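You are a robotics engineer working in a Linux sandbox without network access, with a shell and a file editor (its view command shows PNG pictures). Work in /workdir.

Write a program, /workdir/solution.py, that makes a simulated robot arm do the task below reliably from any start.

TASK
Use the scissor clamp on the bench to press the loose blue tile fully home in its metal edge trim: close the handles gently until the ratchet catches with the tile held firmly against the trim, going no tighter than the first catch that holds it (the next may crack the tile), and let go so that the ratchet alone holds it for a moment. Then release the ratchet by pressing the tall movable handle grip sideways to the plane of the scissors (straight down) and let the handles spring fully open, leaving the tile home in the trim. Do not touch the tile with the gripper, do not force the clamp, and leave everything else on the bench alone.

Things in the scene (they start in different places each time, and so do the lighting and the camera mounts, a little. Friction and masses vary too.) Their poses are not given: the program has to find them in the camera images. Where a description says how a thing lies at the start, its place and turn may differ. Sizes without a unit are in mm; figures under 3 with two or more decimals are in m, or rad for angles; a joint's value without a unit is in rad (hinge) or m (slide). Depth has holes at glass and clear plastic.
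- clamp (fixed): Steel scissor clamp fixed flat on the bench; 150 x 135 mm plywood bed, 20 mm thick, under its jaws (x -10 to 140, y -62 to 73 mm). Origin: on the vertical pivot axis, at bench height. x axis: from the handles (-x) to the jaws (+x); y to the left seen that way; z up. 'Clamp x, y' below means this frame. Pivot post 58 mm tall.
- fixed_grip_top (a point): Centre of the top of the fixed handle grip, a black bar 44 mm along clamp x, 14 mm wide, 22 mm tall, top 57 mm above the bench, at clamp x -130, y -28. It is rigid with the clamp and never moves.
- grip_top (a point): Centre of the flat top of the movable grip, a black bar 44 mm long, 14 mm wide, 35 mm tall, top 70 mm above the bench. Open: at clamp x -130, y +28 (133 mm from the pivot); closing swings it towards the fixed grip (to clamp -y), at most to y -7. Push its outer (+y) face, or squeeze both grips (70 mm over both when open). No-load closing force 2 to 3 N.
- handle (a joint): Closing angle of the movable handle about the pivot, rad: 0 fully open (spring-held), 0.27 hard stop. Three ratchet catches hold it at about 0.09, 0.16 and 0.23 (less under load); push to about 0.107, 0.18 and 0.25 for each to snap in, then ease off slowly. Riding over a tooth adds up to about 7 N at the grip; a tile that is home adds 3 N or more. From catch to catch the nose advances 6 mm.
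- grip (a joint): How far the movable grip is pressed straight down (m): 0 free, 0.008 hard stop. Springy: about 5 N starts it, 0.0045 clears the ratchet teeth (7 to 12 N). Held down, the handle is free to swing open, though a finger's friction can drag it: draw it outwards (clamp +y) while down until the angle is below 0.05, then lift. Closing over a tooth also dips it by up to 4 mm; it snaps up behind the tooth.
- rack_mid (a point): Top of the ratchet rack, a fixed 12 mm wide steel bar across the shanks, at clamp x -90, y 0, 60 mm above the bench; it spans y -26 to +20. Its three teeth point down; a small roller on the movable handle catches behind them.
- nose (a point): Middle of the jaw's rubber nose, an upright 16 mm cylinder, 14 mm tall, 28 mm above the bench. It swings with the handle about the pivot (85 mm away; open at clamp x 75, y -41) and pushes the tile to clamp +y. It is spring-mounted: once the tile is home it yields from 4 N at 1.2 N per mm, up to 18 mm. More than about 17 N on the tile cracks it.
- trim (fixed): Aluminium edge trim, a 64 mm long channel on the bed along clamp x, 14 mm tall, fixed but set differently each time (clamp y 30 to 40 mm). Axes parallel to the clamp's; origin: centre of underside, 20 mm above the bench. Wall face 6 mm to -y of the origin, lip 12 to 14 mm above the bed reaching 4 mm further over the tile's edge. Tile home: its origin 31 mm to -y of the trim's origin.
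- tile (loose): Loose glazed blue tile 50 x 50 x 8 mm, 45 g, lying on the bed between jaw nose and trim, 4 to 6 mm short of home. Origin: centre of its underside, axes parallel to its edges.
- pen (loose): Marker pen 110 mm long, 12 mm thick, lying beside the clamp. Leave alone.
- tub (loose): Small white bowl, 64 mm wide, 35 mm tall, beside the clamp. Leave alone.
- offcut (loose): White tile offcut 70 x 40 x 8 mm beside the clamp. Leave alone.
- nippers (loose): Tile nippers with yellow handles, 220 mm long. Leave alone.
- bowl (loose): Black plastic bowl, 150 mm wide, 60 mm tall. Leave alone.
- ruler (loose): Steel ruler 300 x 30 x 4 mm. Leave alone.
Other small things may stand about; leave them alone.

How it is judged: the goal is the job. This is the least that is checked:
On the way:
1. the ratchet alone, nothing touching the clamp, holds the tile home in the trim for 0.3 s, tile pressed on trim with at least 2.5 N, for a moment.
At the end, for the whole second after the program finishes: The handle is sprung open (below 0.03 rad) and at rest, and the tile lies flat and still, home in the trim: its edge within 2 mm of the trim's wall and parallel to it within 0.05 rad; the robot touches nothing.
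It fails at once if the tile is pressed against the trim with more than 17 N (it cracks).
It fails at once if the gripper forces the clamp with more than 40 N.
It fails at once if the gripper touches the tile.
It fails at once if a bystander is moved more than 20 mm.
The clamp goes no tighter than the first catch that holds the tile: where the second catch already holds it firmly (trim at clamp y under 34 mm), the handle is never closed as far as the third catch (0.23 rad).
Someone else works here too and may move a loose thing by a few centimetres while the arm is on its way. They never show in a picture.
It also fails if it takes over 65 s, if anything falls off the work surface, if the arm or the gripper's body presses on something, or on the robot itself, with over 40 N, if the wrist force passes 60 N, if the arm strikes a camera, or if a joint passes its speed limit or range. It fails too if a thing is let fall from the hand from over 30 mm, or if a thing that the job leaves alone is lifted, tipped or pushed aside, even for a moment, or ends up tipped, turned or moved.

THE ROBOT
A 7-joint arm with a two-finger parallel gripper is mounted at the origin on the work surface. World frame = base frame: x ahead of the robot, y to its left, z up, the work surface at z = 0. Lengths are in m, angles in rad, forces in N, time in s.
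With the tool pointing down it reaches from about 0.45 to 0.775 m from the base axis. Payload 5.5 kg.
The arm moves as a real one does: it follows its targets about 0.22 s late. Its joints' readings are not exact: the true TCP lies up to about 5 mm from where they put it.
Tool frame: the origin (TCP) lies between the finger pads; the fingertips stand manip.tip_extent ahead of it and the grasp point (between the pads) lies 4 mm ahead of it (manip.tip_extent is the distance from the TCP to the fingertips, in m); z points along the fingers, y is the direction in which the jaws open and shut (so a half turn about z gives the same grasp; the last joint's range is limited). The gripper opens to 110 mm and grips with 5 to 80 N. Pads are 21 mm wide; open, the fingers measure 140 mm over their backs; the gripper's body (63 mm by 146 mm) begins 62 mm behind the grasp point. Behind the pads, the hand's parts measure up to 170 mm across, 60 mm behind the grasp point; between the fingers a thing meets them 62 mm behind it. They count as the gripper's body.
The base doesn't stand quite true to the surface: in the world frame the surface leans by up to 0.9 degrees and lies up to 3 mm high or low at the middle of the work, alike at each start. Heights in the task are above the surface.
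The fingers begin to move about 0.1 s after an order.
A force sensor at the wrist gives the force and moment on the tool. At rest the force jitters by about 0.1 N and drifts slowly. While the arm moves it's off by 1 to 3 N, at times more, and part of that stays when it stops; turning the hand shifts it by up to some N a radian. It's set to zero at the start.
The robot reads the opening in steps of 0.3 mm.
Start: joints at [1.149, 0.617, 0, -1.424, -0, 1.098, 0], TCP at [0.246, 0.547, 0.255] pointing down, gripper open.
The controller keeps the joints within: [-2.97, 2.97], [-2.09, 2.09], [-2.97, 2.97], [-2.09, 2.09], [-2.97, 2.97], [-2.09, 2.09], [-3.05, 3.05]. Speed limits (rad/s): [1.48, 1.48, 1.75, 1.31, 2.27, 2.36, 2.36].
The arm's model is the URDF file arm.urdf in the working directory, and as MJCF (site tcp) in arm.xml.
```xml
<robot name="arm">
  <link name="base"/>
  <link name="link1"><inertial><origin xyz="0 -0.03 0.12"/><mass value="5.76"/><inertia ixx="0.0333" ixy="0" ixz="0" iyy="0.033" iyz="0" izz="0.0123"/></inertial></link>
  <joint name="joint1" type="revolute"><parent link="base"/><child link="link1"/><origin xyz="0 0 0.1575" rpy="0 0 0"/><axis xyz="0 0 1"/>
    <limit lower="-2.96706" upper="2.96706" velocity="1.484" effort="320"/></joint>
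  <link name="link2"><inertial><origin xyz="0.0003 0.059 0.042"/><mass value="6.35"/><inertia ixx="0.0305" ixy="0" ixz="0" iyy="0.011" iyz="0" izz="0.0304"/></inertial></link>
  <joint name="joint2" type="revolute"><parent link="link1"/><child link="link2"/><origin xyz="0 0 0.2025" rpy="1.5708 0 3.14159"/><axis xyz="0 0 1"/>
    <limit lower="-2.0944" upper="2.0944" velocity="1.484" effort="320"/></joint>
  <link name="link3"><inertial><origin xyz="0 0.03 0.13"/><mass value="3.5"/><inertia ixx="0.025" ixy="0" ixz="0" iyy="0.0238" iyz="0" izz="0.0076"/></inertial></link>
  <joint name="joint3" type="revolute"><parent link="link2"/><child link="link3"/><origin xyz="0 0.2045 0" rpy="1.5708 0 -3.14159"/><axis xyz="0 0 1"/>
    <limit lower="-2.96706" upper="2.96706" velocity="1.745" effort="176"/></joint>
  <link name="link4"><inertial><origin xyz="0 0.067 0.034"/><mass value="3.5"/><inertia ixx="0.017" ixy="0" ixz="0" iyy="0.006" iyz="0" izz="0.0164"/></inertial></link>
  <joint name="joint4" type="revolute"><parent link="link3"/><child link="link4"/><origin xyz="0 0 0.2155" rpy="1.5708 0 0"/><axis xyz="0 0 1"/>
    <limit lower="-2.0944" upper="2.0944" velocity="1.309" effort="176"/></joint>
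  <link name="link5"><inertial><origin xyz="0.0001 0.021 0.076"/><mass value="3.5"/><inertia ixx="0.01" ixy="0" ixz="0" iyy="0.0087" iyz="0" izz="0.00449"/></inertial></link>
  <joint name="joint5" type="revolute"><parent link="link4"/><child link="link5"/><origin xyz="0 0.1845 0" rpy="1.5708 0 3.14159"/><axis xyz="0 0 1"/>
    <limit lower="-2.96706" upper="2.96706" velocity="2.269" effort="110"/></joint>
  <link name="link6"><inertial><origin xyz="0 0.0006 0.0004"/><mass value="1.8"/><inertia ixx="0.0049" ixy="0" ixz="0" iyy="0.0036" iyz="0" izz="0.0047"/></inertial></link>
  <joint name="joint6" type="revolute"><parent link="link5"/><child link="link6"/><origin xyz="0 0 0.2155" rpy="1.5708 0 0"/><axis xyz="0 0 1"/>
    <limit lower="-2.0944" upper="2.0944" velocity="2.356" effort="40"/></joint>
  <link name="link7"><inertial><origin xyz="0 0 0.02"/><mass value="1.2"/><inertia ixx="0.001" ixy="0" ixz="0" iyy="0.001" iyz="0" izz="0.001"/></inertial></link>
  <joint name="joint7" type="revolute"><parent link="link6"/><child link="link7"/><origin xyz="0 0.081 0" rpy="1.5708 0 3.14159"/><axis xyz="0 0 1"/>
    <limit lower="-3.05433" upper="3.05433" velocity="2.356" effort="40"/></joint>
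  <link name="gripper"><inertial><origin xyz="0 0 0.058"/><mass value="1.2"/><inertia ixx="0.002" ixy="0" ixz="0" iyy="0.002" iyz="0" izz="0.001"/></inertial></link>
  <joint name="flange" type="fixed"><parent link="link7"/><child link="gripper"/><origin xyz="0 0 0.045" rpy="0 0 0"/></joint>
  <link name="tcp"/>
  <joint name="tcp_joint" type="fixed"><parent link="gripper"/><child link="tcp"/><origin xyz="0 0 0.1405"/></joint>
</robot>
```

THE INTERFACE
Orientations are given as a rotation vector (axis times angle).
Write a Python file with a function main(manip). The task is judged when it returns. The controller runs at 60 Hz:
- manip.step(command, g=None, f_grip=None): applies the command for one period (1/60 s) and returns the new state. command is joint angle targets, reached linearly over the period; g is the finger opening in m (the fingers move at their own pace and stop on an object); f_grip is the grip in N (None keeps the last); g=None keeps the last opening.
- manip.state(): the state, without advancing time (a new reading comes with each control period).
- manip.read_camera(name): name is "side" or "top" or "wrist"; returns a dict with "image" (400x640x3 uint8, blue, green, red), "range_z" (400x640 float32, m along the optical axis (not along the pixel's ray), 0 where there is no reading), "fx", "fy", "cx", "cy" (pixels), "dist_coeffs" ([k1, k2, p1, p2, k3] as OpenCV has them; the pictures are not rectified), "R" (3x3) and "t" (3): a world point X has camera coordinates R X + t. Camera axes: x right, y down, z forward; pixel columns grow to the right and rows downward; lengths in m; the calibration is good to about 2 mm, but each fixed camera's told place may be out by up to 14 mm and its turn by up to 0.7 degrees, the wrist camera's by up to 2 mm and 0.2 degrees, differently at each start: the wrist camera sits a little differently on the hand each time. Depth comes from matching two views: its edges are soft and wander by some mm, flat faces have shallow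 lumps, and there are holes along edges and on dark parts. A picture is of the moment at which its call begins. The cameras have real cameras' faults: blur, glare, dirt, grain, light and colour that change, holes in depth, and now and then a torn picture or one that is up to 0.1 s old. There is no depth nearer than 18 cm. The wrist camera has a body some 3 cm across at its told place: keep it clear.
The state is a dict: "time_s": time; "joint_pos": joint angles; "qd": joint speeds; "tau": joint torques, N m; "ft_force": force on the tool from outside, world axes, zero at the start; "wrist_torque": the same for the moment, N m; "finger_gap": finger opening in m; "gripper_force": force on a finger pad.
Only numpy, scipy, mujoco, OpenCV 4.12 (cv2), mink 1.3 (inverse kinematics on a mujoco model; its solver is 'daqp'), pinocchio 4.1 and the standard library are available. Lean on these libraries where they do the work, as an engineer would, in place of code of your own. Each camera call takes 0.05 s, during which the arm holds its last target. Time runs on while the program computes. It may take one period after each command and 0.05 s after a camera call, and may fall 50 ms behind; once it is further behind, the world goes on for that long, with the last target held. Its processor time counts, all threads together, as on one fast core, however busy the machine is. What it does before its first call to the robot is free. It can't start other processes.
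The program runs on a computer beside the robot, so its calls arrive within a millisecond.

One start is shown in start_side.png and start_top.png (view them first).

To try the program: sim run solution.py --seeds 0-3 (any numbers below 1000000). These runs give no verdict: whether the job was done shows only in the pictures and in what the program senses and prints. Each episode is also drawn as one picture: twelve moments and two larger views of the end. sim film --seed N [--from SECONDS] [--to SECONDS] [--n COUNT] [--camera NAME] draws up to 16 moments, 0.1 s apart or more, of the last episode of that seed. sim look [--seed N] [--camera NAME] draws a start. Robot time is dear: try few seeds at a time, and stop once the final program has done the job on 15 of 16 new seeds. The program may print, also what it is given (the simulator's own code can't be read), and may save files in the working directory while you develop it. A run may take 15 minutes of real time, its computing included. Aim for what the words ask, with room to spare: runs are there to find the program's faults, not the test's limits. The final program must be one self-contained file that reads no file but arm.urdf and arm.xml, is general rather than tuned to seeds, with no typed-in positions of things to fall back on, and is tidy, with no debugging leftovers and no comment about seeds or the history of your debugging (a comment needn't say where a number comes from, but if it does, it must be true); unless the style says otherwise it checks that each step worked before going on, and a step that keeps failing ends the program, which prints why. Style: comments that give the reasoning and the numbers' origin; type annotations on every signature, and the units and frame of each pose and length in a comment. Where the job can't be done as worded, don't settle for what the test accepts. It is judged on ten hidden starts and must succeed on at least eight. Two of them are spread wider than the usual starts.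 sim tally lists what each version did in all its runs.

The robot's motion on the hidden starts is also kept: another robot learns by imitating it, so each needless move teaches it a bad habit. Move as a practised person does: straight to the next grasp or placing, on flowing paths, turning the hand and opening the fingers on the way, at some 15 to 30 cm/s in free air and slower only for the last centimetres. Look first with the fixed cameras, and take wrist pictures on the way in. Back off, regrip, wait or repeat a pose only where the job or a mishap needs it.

View /workdir/start_side.png

View /workdir/start_top.png

```bash
cd /workdir; ls -la; cat arm.xml; sim --help; nproc; python -V
```

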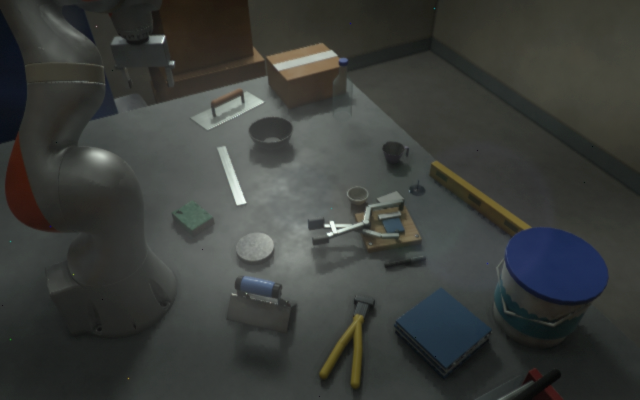

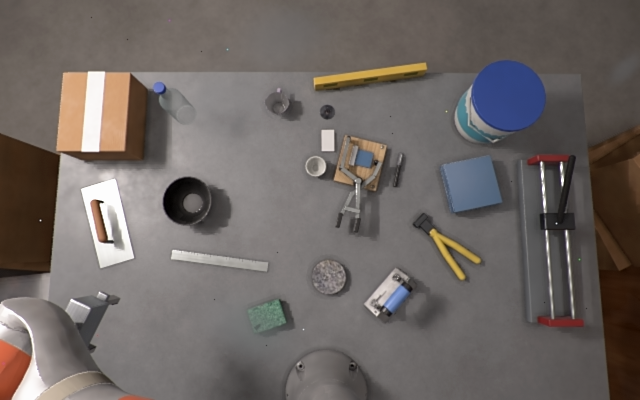

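```text
total 524
drwxr-xr-x  3 agent agent   4096 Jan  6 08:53 .
drwxr-xr-x 23 root  root    4096 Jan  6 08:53 ..
-rw-r--r--  1 agent agent   3287 Jan  1  1970 arm.urdf
-rw-r--r--  1 agent agent   2241 Jan  1  1970 arm.xml
drwxr-xr-x  2 agent agent   4096 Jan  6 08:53 pics
-rw-r--r--  1 agent agent 254610 Jan  1  1970 start_side.png
-rw-r--r--  1 agent agent 255322 Jan  1  1970 start_top.png
<mujoco model="arm">
  <compiler angle="radian" eulerseq="XYZ"/>
  <worldbody>
    <body name="link1" pos="0 0 0.1575" euler="0 0 0">
      <joint name="joint1" axis="0 0 1" range="-2.96706 2.96706" armature="6.61"/>
      <inertial pos="0 -0.03 0.12" mass="5.76" fullinertia="0.0333 0.033 0.0123 0 0 0"/>
      <body name="link2" pos="0 0 0.2025" euler="1.5708 0 3.14159">
        <joint name="joint2" axis="0 0 1" range="-2.0944 2.0944" armature="6.61"/>
        <inertial pos="0.0003 0.059 0.042" mass="6.35" fullinertia="0.0305 0.011 0.0304 0 0 0"/>
        <body name="link3" pos="0 0.2045 0" euler="1.5708 0 -3.14159">
          <joint name="joint3" axis="0 0 1" range="-2.96706 2.96706" armature="3.13"/>
          <inertial pos="0 0.03 0.13" mass="3.5" fullinertia="0.025 0.0238 0.0076 0 0 0"/>
          <body name="link4" pos="0 0 0.2155" euler="1.5708 0 0">
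            <joint name="joint4" axis="0 0 1" range="-2.0944 2.0944" armature="3.13"/>
            <inertial pos="0 0.067 0.034" mass="3.5" fullinertia="0.017 0.006 0.0164 0 0 0"/>
            <body name="link5" pos="0 0.1845 0" euler="1.5708 0 3.14159">
              <joint name="joint5" axis="0 0 1" range="-2.96706 2.96706" armature="1.76"/>
              <inertial pos="0.0001 0.021 0.076" mass="3.5" fullinertia="0.01 0.0087 0.00449 0 0 0"/>
              <body name="link6" pos="0 0 0.2155" euler="1.5708 0 0">
                <joint name="joint6" axis="0 0 1" range="-2.0944 2.0944" armature="0.514"/>
                <inertial pos="0 0.0006 0.0004" mass="1.8" fullinertia="0.0049 0.0036 0.0047 0 0 0"/>
                <body name="link7" pos="0 0.081 0" euler="1.5708 0 3.14159">
                  <joint name="joint7" axis="0 0 1" range="-3.05433 3.05433" armature="0.504"/>
                  <inertial pos="0 0 0.02" mass="1.2" fullinertia="0.001 0.001 0.001 0 0 0"/>
                  <body name="gripper" pos="0 0 0.045" euler="0 0 0">
                    <inertial pos="0 0 0.058" mass="1.2" diaginertia="0.002 0.002 0.001"/>
                    <site name="tcp" pos="0 0 0.1405"/>
                  </body>
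                </body>
              </body>
            </body>
          </body>
        </body>
      </body>
    </body>
  </worldbody>
</mujoco>usage: sim [-h] {run,look,film,tally} ...

positional arguments:
  {run,look,film,tally}

options:
  -h, --help            show this help message and exit
4
Python 3.13.15
```

```bash
cd /workdir; for c in run look film tally; do sim $c --help; done; ls pics; python -c "
import cv2
a=cv2.imread('start_top.png')[110:250,290:430];b=cv2.imread('start_side.png')[160:300,295:435]
cv2.imwrite('z.png',cv2.resize(cv2.hconcat([a,b]),None,fx=5,fy=5,interpolation=cv2.INTER_CUBIC))"; pip list 2>/dev/null
```

View /workdir/z.png

```text
usage: sim run [-h] [--seeds SEEDS] [--film] program

positional arguments:
  program

options:
  -h, --help     show this help message and exit
  --seeds SEEDS
  --film
usage: sim look [-h] [--seed SEED] [--camera CAMERA]

options:
  -h, --help       show this help message and exit
  --seed SEED
  --camera CAMERA
usage: sim film [-h] [--seed SEED] [--from START] [--to STOP] [--n N]
                [--camera CAMERA]

options:
  -h, --help       show this help message and exit
  --seed SEED
  --from START
  --to STOP
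  --n N
  --camera CAMERA
usage: sim tally [-h] [program]

positional arguments:
  program

options:
  -h, --help  show this help message and exit
```

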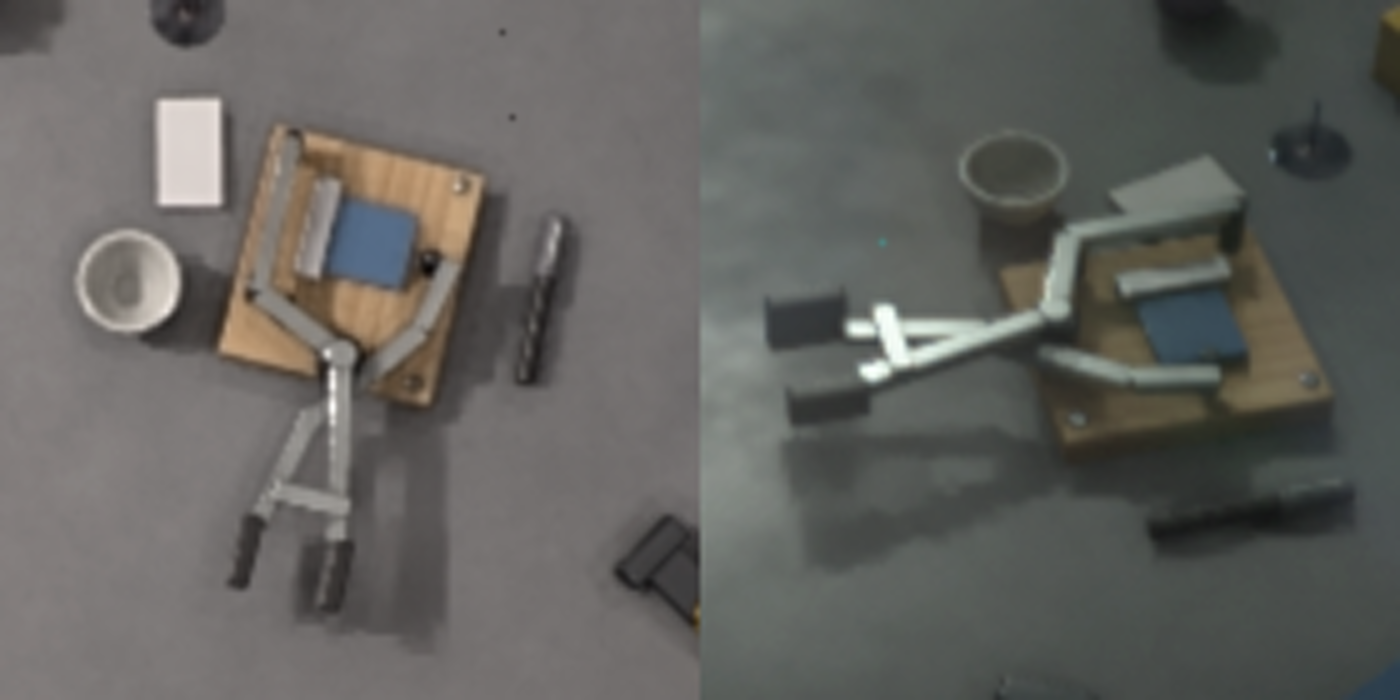

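```bash
cd /workdir; mkdir -p data; cat > grab.py <<'E'
import pickle, time, numpy as np
def main(manip):
    d={n:manip.read_camera(n) for n in ('top','side','wrist')}
    d['state']=manip.state()
    k='%08.5f'%d['top']['t'][0]
    print(k, manip.tip_extent, [a for a in dir(manip) if a[0]!='_'], d['state'])
    for n in ('top','side','wrist'):
        c=d[n]; print(n,{a:np.round(c[a],4).tolist() for a in c if a not in('image','range_z')}, -np.array(c['R']).T@c['t'])
    pickle.dump(d,open('data/start_%s.pkl'%k,'wb'))
E
time sim run grab.py --seeds 0-7; ls data pics
```

```text
seed 0: ran (1.45 s)
  peaks (forces smoothed over 0.04 s; joint_speed as a share of its limit): {'wrist_N': 0.03, 'joint_speed': 0.0}
  printed:
    00.01773 0.017 ['MotionError', 'read_camera', 'state', 'step', 'tip_extent'] {'time_s': 0.15, 'joint_pos': array([ 1.14897420e+00,  6.17295869e-01,  4.14588974e-05, -1.42436739e+00,
           -2.30788524e-05,  1.09837157e+00,  5.51532832e-05]), 'qd': array([-0.00194131,  0.00054537,  0.00069562, -0.00045872,  0.00249842,
            0.00263008, -0.00113896]), 'tau': array([ 3.03623478e-01, -5.96125039e+01, -3.56409769e-01,  2.48854065e+01,
           -6.29026762e-01, -3.98709859e-02, -2.00860026e-02]), 'ft_force': array([-0.01226266,  0.06456601, -0.01989016]), 'wrist_torque': array([ 0.00205807, -0.00497394, -0.00157905]), 'gripper_force': 0.0, 'finger_gap': 0.11059999999999999}
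    top {'fx': 390.29, 'fy': 389.74, 'cx': 325.39, 'cy': 200.27, 'dist_coeffs': [-0.0514, 0.0587, -0.0005, 0.0008, -0.0193], 'R': [[-0.013, -0.9998, 0.0159], [-0.9948, 0.0113, -0.1012], [0.101, -0.0171, -0.9947]], 't': [0.0177, 0.5616, 1.1601]} [0.44174888 0.0311976  1.21055881]
    side {'fx': 510.0556, 'fy': 509.4111, 'cx': 319.0556, 'cy': 204.9667, 'dist_coeffs': [0.0, 0.0, 0.0, 0.0, 0.0], 'R': [[0.9028, -0.4301, 0.0049], [-0.2914, -0.6199, -0.7286], [0.3164, 0.6563, -0.6849]], 't': [-0.4895, 0.2181, 1.2471]} [ 0.11084398 -0.89378564  1.01548679]
    wrist {'fx': 388.8, 'fy': 388.44, 'cx': 320.45, 'cy': 201.48, 'dist_coeffs': [-0.0533, 0.0614, -0.0001, 0.0003, -0.0201], 'R': [[0.9121, -0.41, 0.0003], [-0.3946, -0.8777, 0.2718], [-0.1111, -0.248, -0.9624]], 't': [-0.0123, 0.5418, 0.5423]} [0.28532565 0.60501413 0.37469539]
seed 1: ran (1.45 s)
  peaks (forces smoothed over 0.04 s; joint_speed as a share of its limit): {'wrist_N': 0.03, 'joint_speed': 0.0}
  printed:
    00.04394 0.017 ['MotionError', 'read_camera', 'state', 'step', 'tip_extent'] {'time_s': 0.15, 'joint_pos': array([ 1.14899316e+00,  6.17303665e-01, -6.59861213e-06, -1.42435814e+00,
           -8.25510095e-05,  1.09829574e+00,  2.04043658e-06]), 'qd': array([-0.00041929, -0.00174195, -0.00153731,  0.00138382, -0.00171723,
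            0.00044646,  0.0012499 ]), 'tau': array([ 3.04570203e-01, -5.96058662e+01, -3.33790332e-01,  2.48623126e+01,
           -6.15434996e-01, -3.98557602e-02, -3.47530481e-03]), 'ft_force': array([0.04591836, 0.00291796, 0.02772728]), 'wrist_torque': array([-0.00175773,  0.00290336, -0.00541296]), 'gripper_force': 0.0, 'finger_gap': 0.11059999999999999}
    top {'fx': 390.29, 'fy': 389.74, 'cx': 325.39, 'cy': 200.27, 'dist_coeffs': [-0.0514, 0.0587, -0.0005, 0.0008, -0.0193], 'R': [[-0.0201, -0.9998, 0.0074], [-0.9937, 0.0192, -0.1103], [0.1101, -0.0096, -0.9939]], 't': [0.0439, 0.5452, 1.1732]} [0.41347449 0.04469268 1.22575192]
    side {'fx': 510.0556, 'fy': 509.4111, 'cx': 319.0556, 'cy': 204.9667, 'dist_coeffs': [0.0, 0.0, 0.0, 0.0, 0.0], 'R': [[0.8903, -0.455, -0.0161], [-0.3265, -0.6133, -0.7192], [0.3174, 0.6456, -0.6946]], 't': [-0.4818, 0.2386, 1.2496]} [ 0.11029126 -0.87971249  1.03174038]
    wrist {'fx': 388.8, 'fy': 388.44, 'cx': 320.45, 'cy': 201.48, 'dist_coeffs': [-0.0533, 0.0614, -0.0001, 0.0003, -0.0201], 'R': [[0.9121, -0.41, 0.0003], [-0.3946, -0.8777, 0.2718], [-0.1111, -0.248, -0.9624]], 't': [-0.0123, 0.5418, 0.5423]} [0.28532485 0.60501453 0.37469338]
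seed 2: ran (1.45 s)
  peaks (forces smoothed over 0.04 s; joint_speed as a share of its limit): {'wrist_N': 0.03, 'joint_speed': 0.0}
  printed:
    00.00468 0.017 ['MotionError', 'read_camera', 'state', 'step', 'tip_extent'] {'time_s': 0.15, 'joint_pos': array([ 1.14901656e+00,  6.17356546e-01,  6.29649047e-06, -1.42439613e+00,
           -2.38497542e-05,  1.09832785e+00, -2.02181876e-05]), 'qd': array([ 1.30189702e-03,  4.14411516e-05,  1.64505854e-03, -3.12614944e-04,
           -1.40334681e-03, -1.11881791e-03, -2.44097070e-04]), 'tau': array([ 2.92171308e-01, -5.96144803e+01, -3.64968708e-01,  2.48699618e+01,
           -6.18113452e-01, -4.42369674e-02,  1.64646475e-02]), 'ft_force': array([-0.04266052, -0.00266637,  0.04197916]), 'wrist_torque': array([ 0.00225974, -0.00262905,  0.00090836]), 'gripper_force': 0.0, 'finger_gap': 0.11059999999999999}
    top {'fx': 390.29, 'fy': 389.74, 'cx': 325.39, 'cy': 200.27, 'dist_coeffs': [-0.0514, 0.0587, -0.0005, 0.0008, -0.0193], 'R': [[0.0109, -0.9992, 0.0388], [-0.994, -0.015, -0.1085], [0.109, -0.0374, -0.9933]], 't': [0.0047, 0.5647, 1.1882]} [0.43176954 0.05756905 1.24136646]
    side {'fx': 510.0556, 'fy': 509.4111, 'cx': 319.0556, 'cy': 204.9667, 'dist_coeffs': [0.0, 0.0, 0.0, 0.0, 0.0], 'R': [[0.8923, -0.4512, 0.0172], [-0.3047, -0.6297, -0.7146], [0.3332, 0.6324, -0.6993]], 't': [-0.509, 0.2387, 1.2525]} [ 0.10958115 -0.87136808  1.0552385 ]
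    wrist {'fx': 388.8, 'fy': 388.44, 'cx': 320.45, 'cy': 201.48, 'dist_coeffs': [-0.0533, 0.0614, -0.0001, 0.0003, -0.0201], 'R': [[0.9121, -0.41, 0.0003], [-0.3946, -0.8777, 0.2718], [-0.1111, -0.248, -0.9624]], 't': [-0.0123, 0.5418, 0.5423]} [0.28532611 0.60501597 0.37469179]
seed 3: ran (1.45 s)
  peaks (forces smoothed over 0.04 s; joint_speed as a share of its limit): {'wrist_N': 0.03, 'joint_speed': 0.0}
  printed:
    00.01835 0.017 ['MotionError', 'read_camera', 'state', 'step', 'tip_extent'] {'time_s': 0.15, 'joint_pos': array([ 1.14900192e+00,  6.17355263e-01,  1.74865295e-05, -1.42438850e+00,
            8.25617819e-06,  1.09825663e+00, -2.99053014e-05]), 'qd': array([ 0.00082868,  0.00024255,  0.00239274, -0.00118325, -0.00144102,
           -0.00011733,  0.00015012]), 'tau': array([ 2.85728286e-01, -5.96073384e+01, -3.43219478e-01,  2.48618157e+01,
           -6.43355414e-01, -2.71321553e-02, -1.57727672e-02]), 'ft_force': array([ 0.00404916, -0.03098984, -0.03956911]), 'wrist_torque': array([ 0.01127613,  0.00755857, -0.00351609]), 'gripper_force': 0.0, 'finger_gap': 0.11059999999999999}
    top {'fx': 390.29, 'fy': 389.74, 'cx': 325.39, 'cy': 200.27, 'dist_coeffs': [-0.0514, 0.0587, -0.0005, 0.0008, -0.0193], 'R': [[0.0237, -0.9997, 0.0106], [-0.9968, -0.0244, -0.0758], [0.0761, -0.0088, -0.9971]], 't': [0.0184, 0.5385, 1.2015]} [0.44491709 0.04202639 1.23857933]
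    side {'fx': 510.0556, 'fy': 509.4111, 'cx': 319.0556, 'cy': 204.9667, 'dist_coeffs': [0.0, 0.0, 0.0, 0.0, 0.0], 'R': [[0.8938, -0.4481, 0.0201], [-0.2975, -0.6257, -0.7211], [0.3357, 0.6385, -0.6926]], 't': [-0.4874, 0.2225, 1.2263]} [ 0.09021589 -0.86220076  1.01951853]
    wrist {'fx': 388.8, 'fy': 388.44, 'cx': 320.45, 'cy': 201.48, 'dist_coeffs': [-0.0533, 0.0614, -0.0001, 0.0003, -0.0201], 'R': [[0.9121, -0.41, 0.0003], [-0.3946, -0.8777, 0.2718], [-0.1111, -0.248, -0.9624]], 't': [-0.0123, 0.5418, 0.5423]} [0.28532603 0.60501494 0.37469404]
seed 4: ran (1.45 s)
  peaks (forces smoothed over 0.04 s; joint_speed as a share of its limit): {'wrist_N': 0.03, 'joint_speed': 0.0}
  printed:
    00.03209 0.017 ['MotionError', 'read_camera', 'state', 'step', 'tip_extent'] {'time_s': 0.15, 'joint_pos': array([ 1.14904662e+00,  6.17299228e-01,  8.91710556e-06, -1.42438018e+00,
           -3.86797786e-06,  1.09830082e+00, -3.31274493e-05]), 'qd': array([ 0.00272367, -0.00098978,  0.00118904,  0.00079261,  0.00073124,
            0.00093233,  0.00149789]), 'tau': array([ 3.08109013e-01, -5.96070428e+01, -3.42653109e-01,  2.48740439e+01,
           -6.22016087e-01, -2.63141460e-02,  2.32564165e-03]), 'ft_force': array([ 0.0521566 , -0.01008877,  0.10953509]), 'wrist_torque': array([-0.0087567 ,  0.00383684, -0.00585795]), 'gripper_force': 0.0, 'finger_gap': 0.11059999999999999}
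    top {'fx': 390.29, 'fy': 389.74, 'cx': 325.39, 'cy': 200.27, 'dist_coeffs': [-0.0514, 0.0587, -0.0005, 0.0008, -0.0193], 'R': [[0.008, -1.0, -0.0035], [-0.9934, -0.0075, -0.1148], [0.1147, 0.0044, -0.9934]], 't': [0.0321, 0.5555, 1.1674]} [0.41766094 0.03117009 1.22351716]
    side {'fx': 510.0556, 'fy': 509.4111, 'cx': 319.0556, 'cy': 204.9667, 'dist_coeffs': [0.0, 0.0, 0.0, 0.0, 0.0], 'R': [[0.9174, -0.398, -0.0006], [-0.2776, -0.6386, -0.7177], [0.2853, 0.6586, -0.6963]], 't': [-0.4766, 0.2045, 1.2928]} [ 0.1252309  -0.91052196  1.0467233 ]
    wrist {'fx': 388.8, 'fy': 388.44, 'cx': 320.45, 'cy': 201.48, 'dist_coeffs': [-0.0533, 0.0614, -0.0001, 0.0003, -0.0201], 'R': [[0.9121, -0.41, 0.0003], [-0.3946, -0.8777, 0.2718], [-0.1111, -0.248, -0.9624]], 't': [-0.0123, 0.5418, 0.5423]} [0.28532397 0.60501408 0.37469321]
seed 5: ran (1.45 s)
  peaks (forces smoothed over 0.04 s; joint_speed as a share of its limit): {'wrist_N': 0.03, 'joint_speed': 0.0}
  printed:
    00.02405 0.017 ['MotionError', 'read_camera', 'state', 'step', 'tip_extent'] {'time_s': 0.15, 'joint_pos': array([ 1.14902013e+00,  6.17281318e-01, -7.17716436e-06, -1.42440579e+00,
            1.52472604e-05,  1.09823523e+00, -2.84716125e-05]), 'qd': array([-0.00014   ,  0.00221747,  0.00266628, -0.00054522, -0.00023256,
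           -0.00012904,  0.00044279]), 'tau': array([ 2.93007681e-01, -5.96166995e+01, -3.46602162e-01,  2.48569113e+01,
           -6.30634717e-01, -3.90182327e-02, -1.88703055e-02]), 'ft_force': array([-0.08309173, -0.09576641,  0.08348235]), 'wrist_torque': array([-0.00595685, -0.00069875,  0.00093393]), 'gripper_force': 0.0, 'finger_gap': 0.11059999999999999}
    top {'fx': 390.29, 'fy': 389.74, 'cx': 325.39, 'cy': 200.27, 'dist_coeffs': [-0.0514, 0.0587, -0.0005, 0.0008, -0.0193], 'R': [[-0.0215, -0.9993, 0.0315], [-0.995, 0.0183, -0.0979], [0.0972, -0.0335, -0.9947]], 't': [0.0241, 0.5451, 1.1678]} [0.42938694 0.05316013 1.21422365]
    side {'fx': 510.0556, 'fy': 509.4111, 'cx': 319.0556, 'cy': 204.9667, 'dist_coeffs': [0.0, 0.0, 0.0, 0.0, 0.0], 'R': [[0.8891, -0.4575, -0.0143], [-0.3206, -0.6, -0.733], [0.3268, 0.6562, -0.6801]], 't': [-0.4675, 0.261, 1.2581]} [ 0.08822527 -0.88292705  1.04023356]
    wrist {'fx': 388.8, 'fy': 388.44, 'cx': 320.45, 'cy': 201.48, 'dist_coeffs': [-0.0533, 0.0614, -0.0001, 0.0003, -0.0201], 'R': [[0.9121, -0.41, 0.0003], [-0.3946, -0.8777, 0.2718], [-0.1111, -0.248, -0.9624]], 't': [-0.0123, 0.5418, 0.5423]} [0.28532674 0.60501581 0.37469303]
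seed 6: ran (1.45 s)
  peaks (forces smoothed over 0.04 s; joint_speed as a share of its limit): {'wrist_N': 0.03, 'joint_speed': 0.0}
  printed:
    -0.00037 0.017 ['MotionError', 'read_camera', 'state', 'step', 'tip_extent'] {'time_s': 0.15, 'joint_pos': array([ 1.14900087e+00,  6.17311683e-01, -3.03226037e-05, -1.42436367e+00,
            1.54085206e-05,  1.09834447e+00,  1.33494178e-05]), 'qd': array([-1.80925696e-03,  1.21046760e-03, -7.44201599e-04,  7.70915095e-05,
            3.28494520e-04, -2.00985104e-03,  3.52325615e-04]), 'tau': array([ 2.99798243e-01, -5.96147068e+01, -3.50807192e-01,  2.48559100e+01,
           -6.26696866e-01, -2.97875436e-02,  1.59427289e-02]), 'ft_force': array([ 0.049502  ,  0.01164778, -0.0456034 ]), 'wrist_torque': array([-0.00136768,  0.00660377,  0.00222427]), 'gripper_force': 0.0, 'finger_gap': 0.11059999999999999}
    top {'fx': 390.29, 'fy': 389.74, 'cx': 325.39, 'cy': 200.27, 'dist_coeffs': [-0.0514, 0.0587, -0.0005, 0.0008, -0.0193], 'R': [[0.0136, -0.9997, 0.0192], [-0.996, -0.0153, -0.0877], [0.088, -0.018, -0.996]], 't': [-0.0004, 0.5586, 1.1784]} [0.45273163 0.0293248  1.22260902]
    side {'fx': 510.0556, 'fy': 509.4111, 'cx': 319.0556, 'cy': 204.9667, 'dist_coeffs': [0.0, 0.0, 0.0, 0.0, 0.0], 'R': [[0.9112, -0.4105, 0.0341], [-0.2576, -0.6325, -0.7305], [0.3214, 0.6569, -0.6821]], 't': [-0.4964, 0.2249, 1.252]} [ 0.10776808 -0.88394398  1.03516667]
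    wrist {'fx': 388.8, 'fy': 388.44, 'cx': 320.45, 'cy': 201.48, 'dist_coeffs': [-0.0533, 0.0614, -0.0001, 0.0003, -0.0201], 'R': [[0.9121, -0.41, 0.0003], [-0.3946, -0.8777, 0.2718], [-0.1111, -0.248, -0.9624]], 't': [-0.0123, 0.5418, 0.5423]} [0.28532513 0.60501463 0.37469354]
seed 7: ran (1.45 s)
  peaks (forces smoothed over 0.04 s; joint_speed as a share of its limit): {'wrist_N': 0.03, 'joint_speed': 0.0}
  printed:
    00.01700 0.017 ['MotionError', 'read_camera', 'state', 'step', 'tip_extent'] {'time_s': 0.15, 'joint_pos': array([ 1.14904293e+00,  6.17293121e-01,  3.98126979e-08, -1.42440527e+00,
           -4.12565008e-05,  1.09829861e+00,  4.38720972e-05]), 'qd': array([ 0.00034491,  0.00035062, -0.00037535,  0.00144175, -0.00027216,
           -0.00133901,  0.00074598]), 'tau': array([ 3.02082326e-01, -5.96090319e+01, -3.63083019e-01,  2.48705225e+01,
           -6.28700152e-01, -4.77642620e-03,  2.59697306e-03]), 'ft_force': array([-0.05166999, -0.01576956, -0.07698766]), 'wrist_torque': array([0.00526697, 0.00105608, 0.00010503]), 'gripper_force': 0.0, 'finger_gap': 0.11059999999999999}
    top {'fx': 390.29, 'fy': 389.74, 'cx': 325.39, 'cy': 200.27, 'dist_coeffs': [-0.0514, 0.0587, -0.0005, 0.0008, -0.0193], 'R': [[0.0325, -0.9995, 0.0008], [-0.992, -0.0324, -0.1216], [0.1216, 0.0031, -0.9926]], 't': [0.017, 0.5555, 1.1518]} [0.410544   0.03139117 1.21077631]
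    side {'fx': 510.0556, 'fy': 509.4111, 'cx': 319.0556, 'cy': 204.9667, 'dist_coeffs': [0.0, 0.0, 0.0, 0.0, 0.0], 'R': [[0.8972, -0.4413, -0.0177], [-0.3161, -0.6137, -0.7235], [0.3085, 0.6547, -0.6901]], 't': [-0.4574, 0.2335, 1.274]} [ 0.09119581 -0.89261668  1.04009755]
    wrist {'fx': 388.8, 'fy': 388.44, 'cx': 320.45, 'cy': 201.48, 'dist_coeffs': [-0.0533, 0.0614, -0.0001, 0.0003, -0.0201], 'R': [[0.9121, -0.41, 0.0003], [-0.3946, -0.8777, 0.2718], [-0.1111, -0.248, -0.9624]], 't': [-0.0123, 0.5418, 0.5423]} [0.28532344 0.60501461 0.37469128]
8 run
data:
start_-0.00037.pkl
start_00.00468.pkl
start_00.01700.pkl
start_00.01773.pkl
start_00.01835.pkl
start_00.02405.pkl
start_00.03209.pkl
start_00.04394.pkl

pics:

real	0m43.779s
user	0m0.058s
sys	0m0.013s
```

```bash
cd /workdir; cat > v1.py <<'E'
import pickle,glob,cv2,numpy as np,mujoco
fs=sorted(glob.glob('data/start_*.pkl'))
D=[pickle.load(open(f,'rb')) for f in fs]
cv2.imwrite('z.png',cv2.vconcat([cv2.hconcat([d['top']['image'][30:330,100:540] for d in D[i:i+4]]) for i in (0,4)]))
def cloud(c):
    K=np.array([[c['fx'],0,c['cx']],[0,c['fy'],c['cy']],[0,0,1]])
    u,v=np.meshgrid(np.arange(640.),np.arange(400.))
    n=cv2.undistortPoints(np.stack([u,v],-1).reshape(-1,1,2),K,np.array(c['dist_coeffs'])).reshape(400,640,2)
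    z=c['range_z'];P=np.dstack([n*z[...,None],z]);return (P-c['t'])@np.array(c['R'])
rows=[]
for d in D[:4]:
    r=[]
    for n in('top','side'):
        P=cloud(d[n]);h=cv2.applyColorMap(np.clip((P[...,2]+.02)/.11*255,0,255).astype('u1'),cv2.COLORMAP_TURBO);h[d[n]['range_z']==0]=0
        s=np.s_[90:290,240:460] if n=='top' else np.s_[130:330,260:480]
        r+=[d[n]['image'][s],h[s]]
    rows.append(cv2.hconcat(r))
cv2.imwrite('z2.png',cv2.resize(cv2.vconcat(rows),None,fx=1.8,fy=1.8))
m=mujoco.MjModel.from_xml_path('arm.xml');x=mujoco.MjData(m);x.qpos[:]=D[0]['state']['joint_pos'];mujoco.mj_kinematics(m,x)
R=x.site_xmat[0].reshape(3,3);p=x.site_xpos[0];c=D[0]['wrist'];Rc=np.array(c['R'])
print(p,R);print(R.T@(-Rc.T@c['t']-p),R.T@Rc.T)
cv2.imwrite('z3.png',c['image'])
E
python v1.py
```

View /workdir/z.png

View /workdir/z2.png

View /workdir/z3.png

```text
[0.24565231 0.5474084  0.25451437] [[-4.09440144e-01 -9.12336754e-01  6.44555818e-04]
 [-9.12335631e-01  4.09440651e-01  1.43178099e-03]
 [-1.57017378e-03 -1.82262256e-06 -9.99998767e-01]]
[-0.06898857 -0.01260886 -0.12007097] [[ 5.65291393e-04  9.61935671e-01  2.73275401e-01]
 [-9.99999790e-01  6.30136825e-04 -1.49518819e-04]
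 [-3.16028379e-04 -2.73275259e-01  9.61935826e-01]]
```

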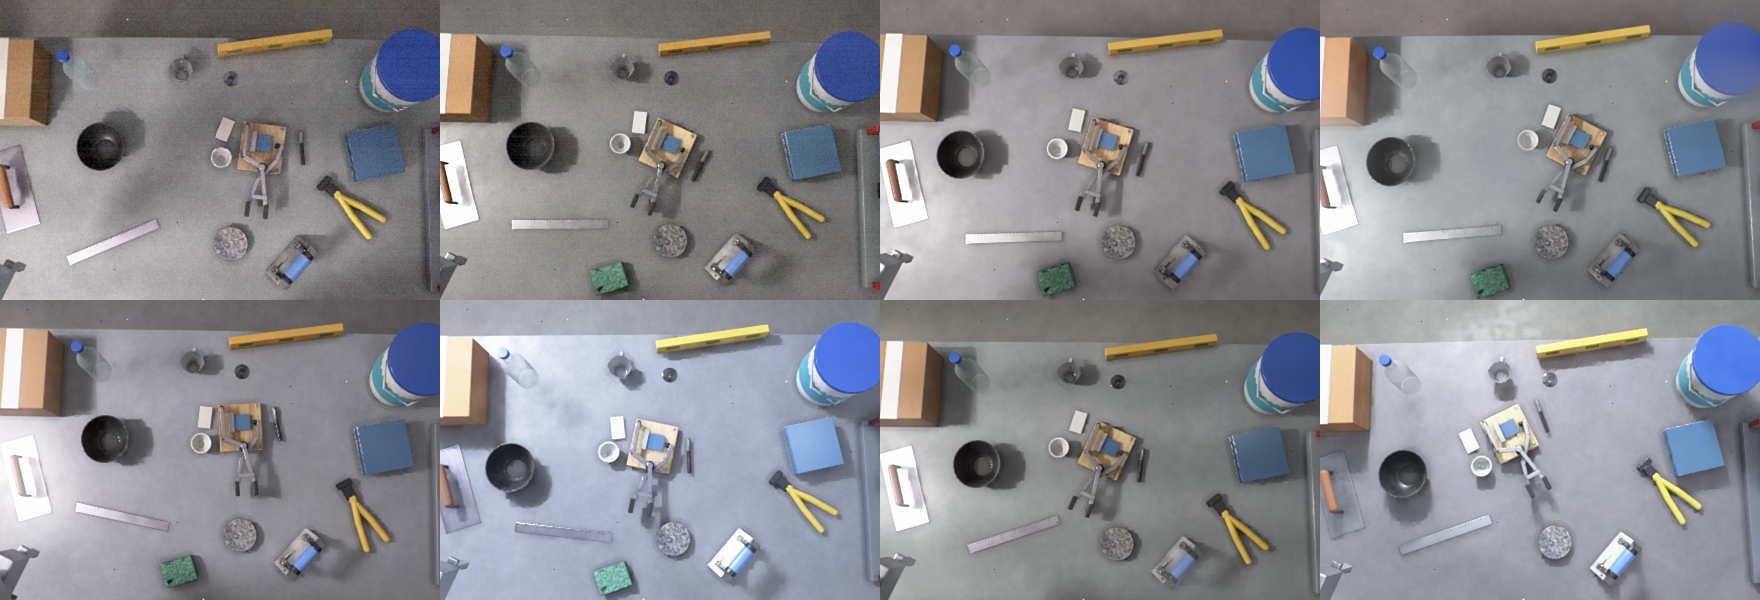

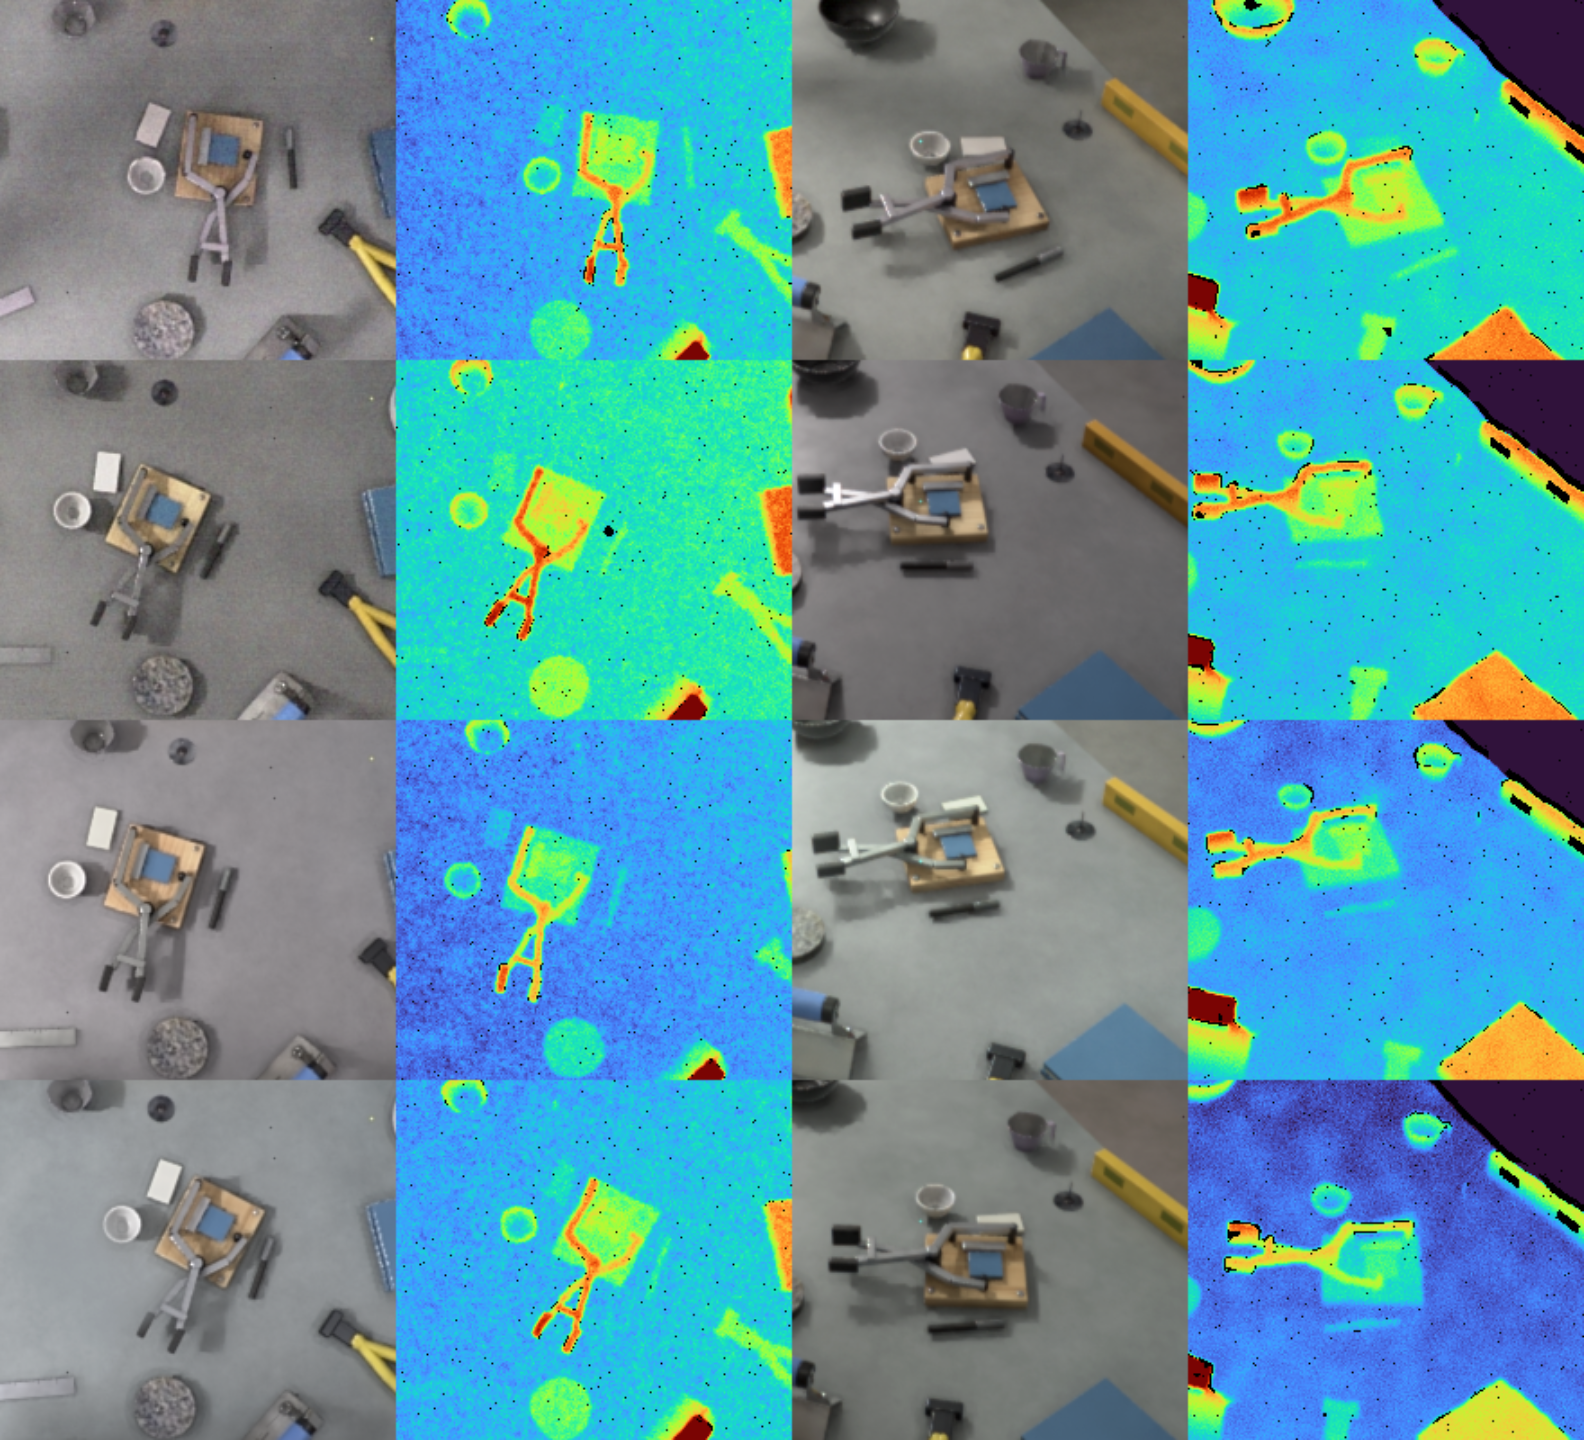

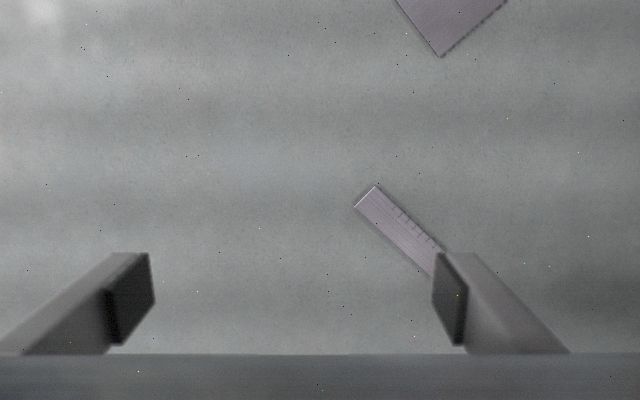

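```bash
cd /workdir; cat > v2.py <<'E'
import pickle,glob,cv2,numpy as np,time
fs=sorted(glob.glob('data/start_*.pkl'))
D=[pickle.load(open(f,'rb')) for f in fs]
def K(c): return np.array([[c['fx'],0,c['cx']],[0,c['fy'],c['cy']],[0,0,1]])
def cloud(c):
    v,u=np.nonzero(c['range_z']>0)
    n=cv2.undistortPoints(np.stack([u,v],-1).reshape(-1,1,2).astype('f4'),K(c),np.array(c['dist_coeffs'])).reshape(-1,2)
    z=c['range_z'][v,u];P=np.c_[n*z[:,None],z];return (P-c['t'])@np.array(c['R'])
G=.004;X0=np.array([.2,-.55]);N=(200,275)
def hmap(c):
    P=cloud(c);P=P[(P[:,0]>.2)&(P[:,0]<1)&(abs(P[:,1])<.55)]
    S=P[::7];S=S[abs(S[:,2])<.05];A=np.c_[S[:,:2],np.ones(len(S))];w=np.array([0,0,np.median(S[:,2])])
    for tol in(.015,.008,.005,.005):
        k=abs(A@w-S[:,2])<tol;w=np.linalg.lstsq(A[k],S[k,2],rcond=None)[0]
    h=P[:,2]-P[:,:2]@w[:2]-w[2]
    ij=((P[:,:2]-X0)/G).astype(int);f=ij[:,0]*N[1]+ij[:,1]
    n=np.bincount(f,minlength=N[0]*N[1]).reshape(N).astype('f4');s=np.bincount(f,np.clip(h,0,.08),N[0]*N[1]).reshape(N).astype('f4')
    return cv2.GaussianBlur(s,(0,0),.7)/np.maximum(cv2.GaussianBlur(n,(0,0),.7),1e-3),w,P,h
def tmpl(a):
    T=np.zeros((401,401),'f4');r=lambda x0,y0,x1,y1,h:cv2.rectangle(T,(200+y0,200+x0),(200+y1,200+x1),h,-1)
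    l=lambda x0,y0,x1,y1,h:cv2.line(T,(200+y0,200+x0),(200+y1,200+x1),h,11)
    r(-10,-62,140,73,.02);r(50,-25,100,38,.029);l(0,0,-110,24,.045);l(0,0,-110,-24,.055);r(-152,21,-108,35,.07);r(-152,-35,-108,-21,.057);r(-96,-26,-84,20,.06)
    l(0,0,25,60,.055);l(25,60,130,62,.055);l(0,0,40,-48,.045);l(40,-48,78,-56,.045)
    T=cv2.GaussianBlur(T,(0,0),3.5);M=np.zeros_like(T);cv2.rectangle(M,(200-76,200-24),(200+87,200+154),1,-1);cv2.rectangle(M,(200-55,200-170),(200+55,200),1,-1)
    i,j=np.mgrid[-45:46,-45:46]*4.;x=i*np.cos(a)+j*np.sin(a);y=-i*np.sin(a)+j*np.cos(a)
    return [cv2.remap(Z,(y+200).astype('f4'),(x+200).astype('f4'),1) for Z in(T,M)]
AS=np.radians(np.arange(-180,180,4));TS=[tmpl(a) for a in AS]
out=[];poses=[]
for d in D:
    t=time.time();H,w,P,h=hmap(d['top']);res=[]
    for a,(T,M) in zip(AS,TS):
        s=cv2.matchTemplate(H,T,cv2.TM_SQDIFF,mask=(M>.5).astype('f4'))/(T*T*M).sum();v,_,l,_=cv2.minMaxLoc(s);res.append((v,a,l))
    v,a,l=min(res);xy=X0+(np.array(l[::-1])+45.5)*G
    other=min(r[0] for r in res if abs(r[1]-a)>.5)
    R=np.array([[np.cos(a),-np.sin(a)],[np.sin(a),np.cos(a)]])
    print(round(v,3),round(other,3),np.degrees(a).round(),xy,'grip r',np.linalg.norm(xy+R@[-.13,.028]).round(3),w.round(4),time.time()-t)
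E
python v2.py
```

```text
0.062 0.437 -8.0 [ 0.566 -0.104] grip r 0.445 [ 0.0001 -0.0204  0.0045] 2.3583288192749023
0.049 0.455 -24.0 [0.574 0.028] grip r 0.479 [ 0.0029 -0.0122  0.0143] 2.6130597591400146
0.061 0.447 -16.0 [0.57  0.048] grip r 0.466 [ 0.008  -0.0149 -0.0046] 2.280850410461426
0.05 0.445 -28.0 [ 0.586 -0.06 ] grip r 0.485 [-0.0038 -0.0124  0.0095] 3.2160046100616455
0.051 0.441 4.0 [ 0.614 -0.024] grip r 0.482 [-0.0039 -0.0225  0.0121] 3.058354139328003
0.079 0.442 -12.0 [0.562 0.06 ] grip r 0.455 [-0.0028 -0.0134 -0.0038] 3.1451191902160645
0.072 0.449 -24.0 [0.562 0.056] grip r 0.474 [-0.0038 -0.0107 -0.0105] 3.3846004009246826
0.082 0.431 24.0 [0.614 0.112] grip r 0.491 [-0.005  -0.0051  0.0011] 2.8646724224090576
```

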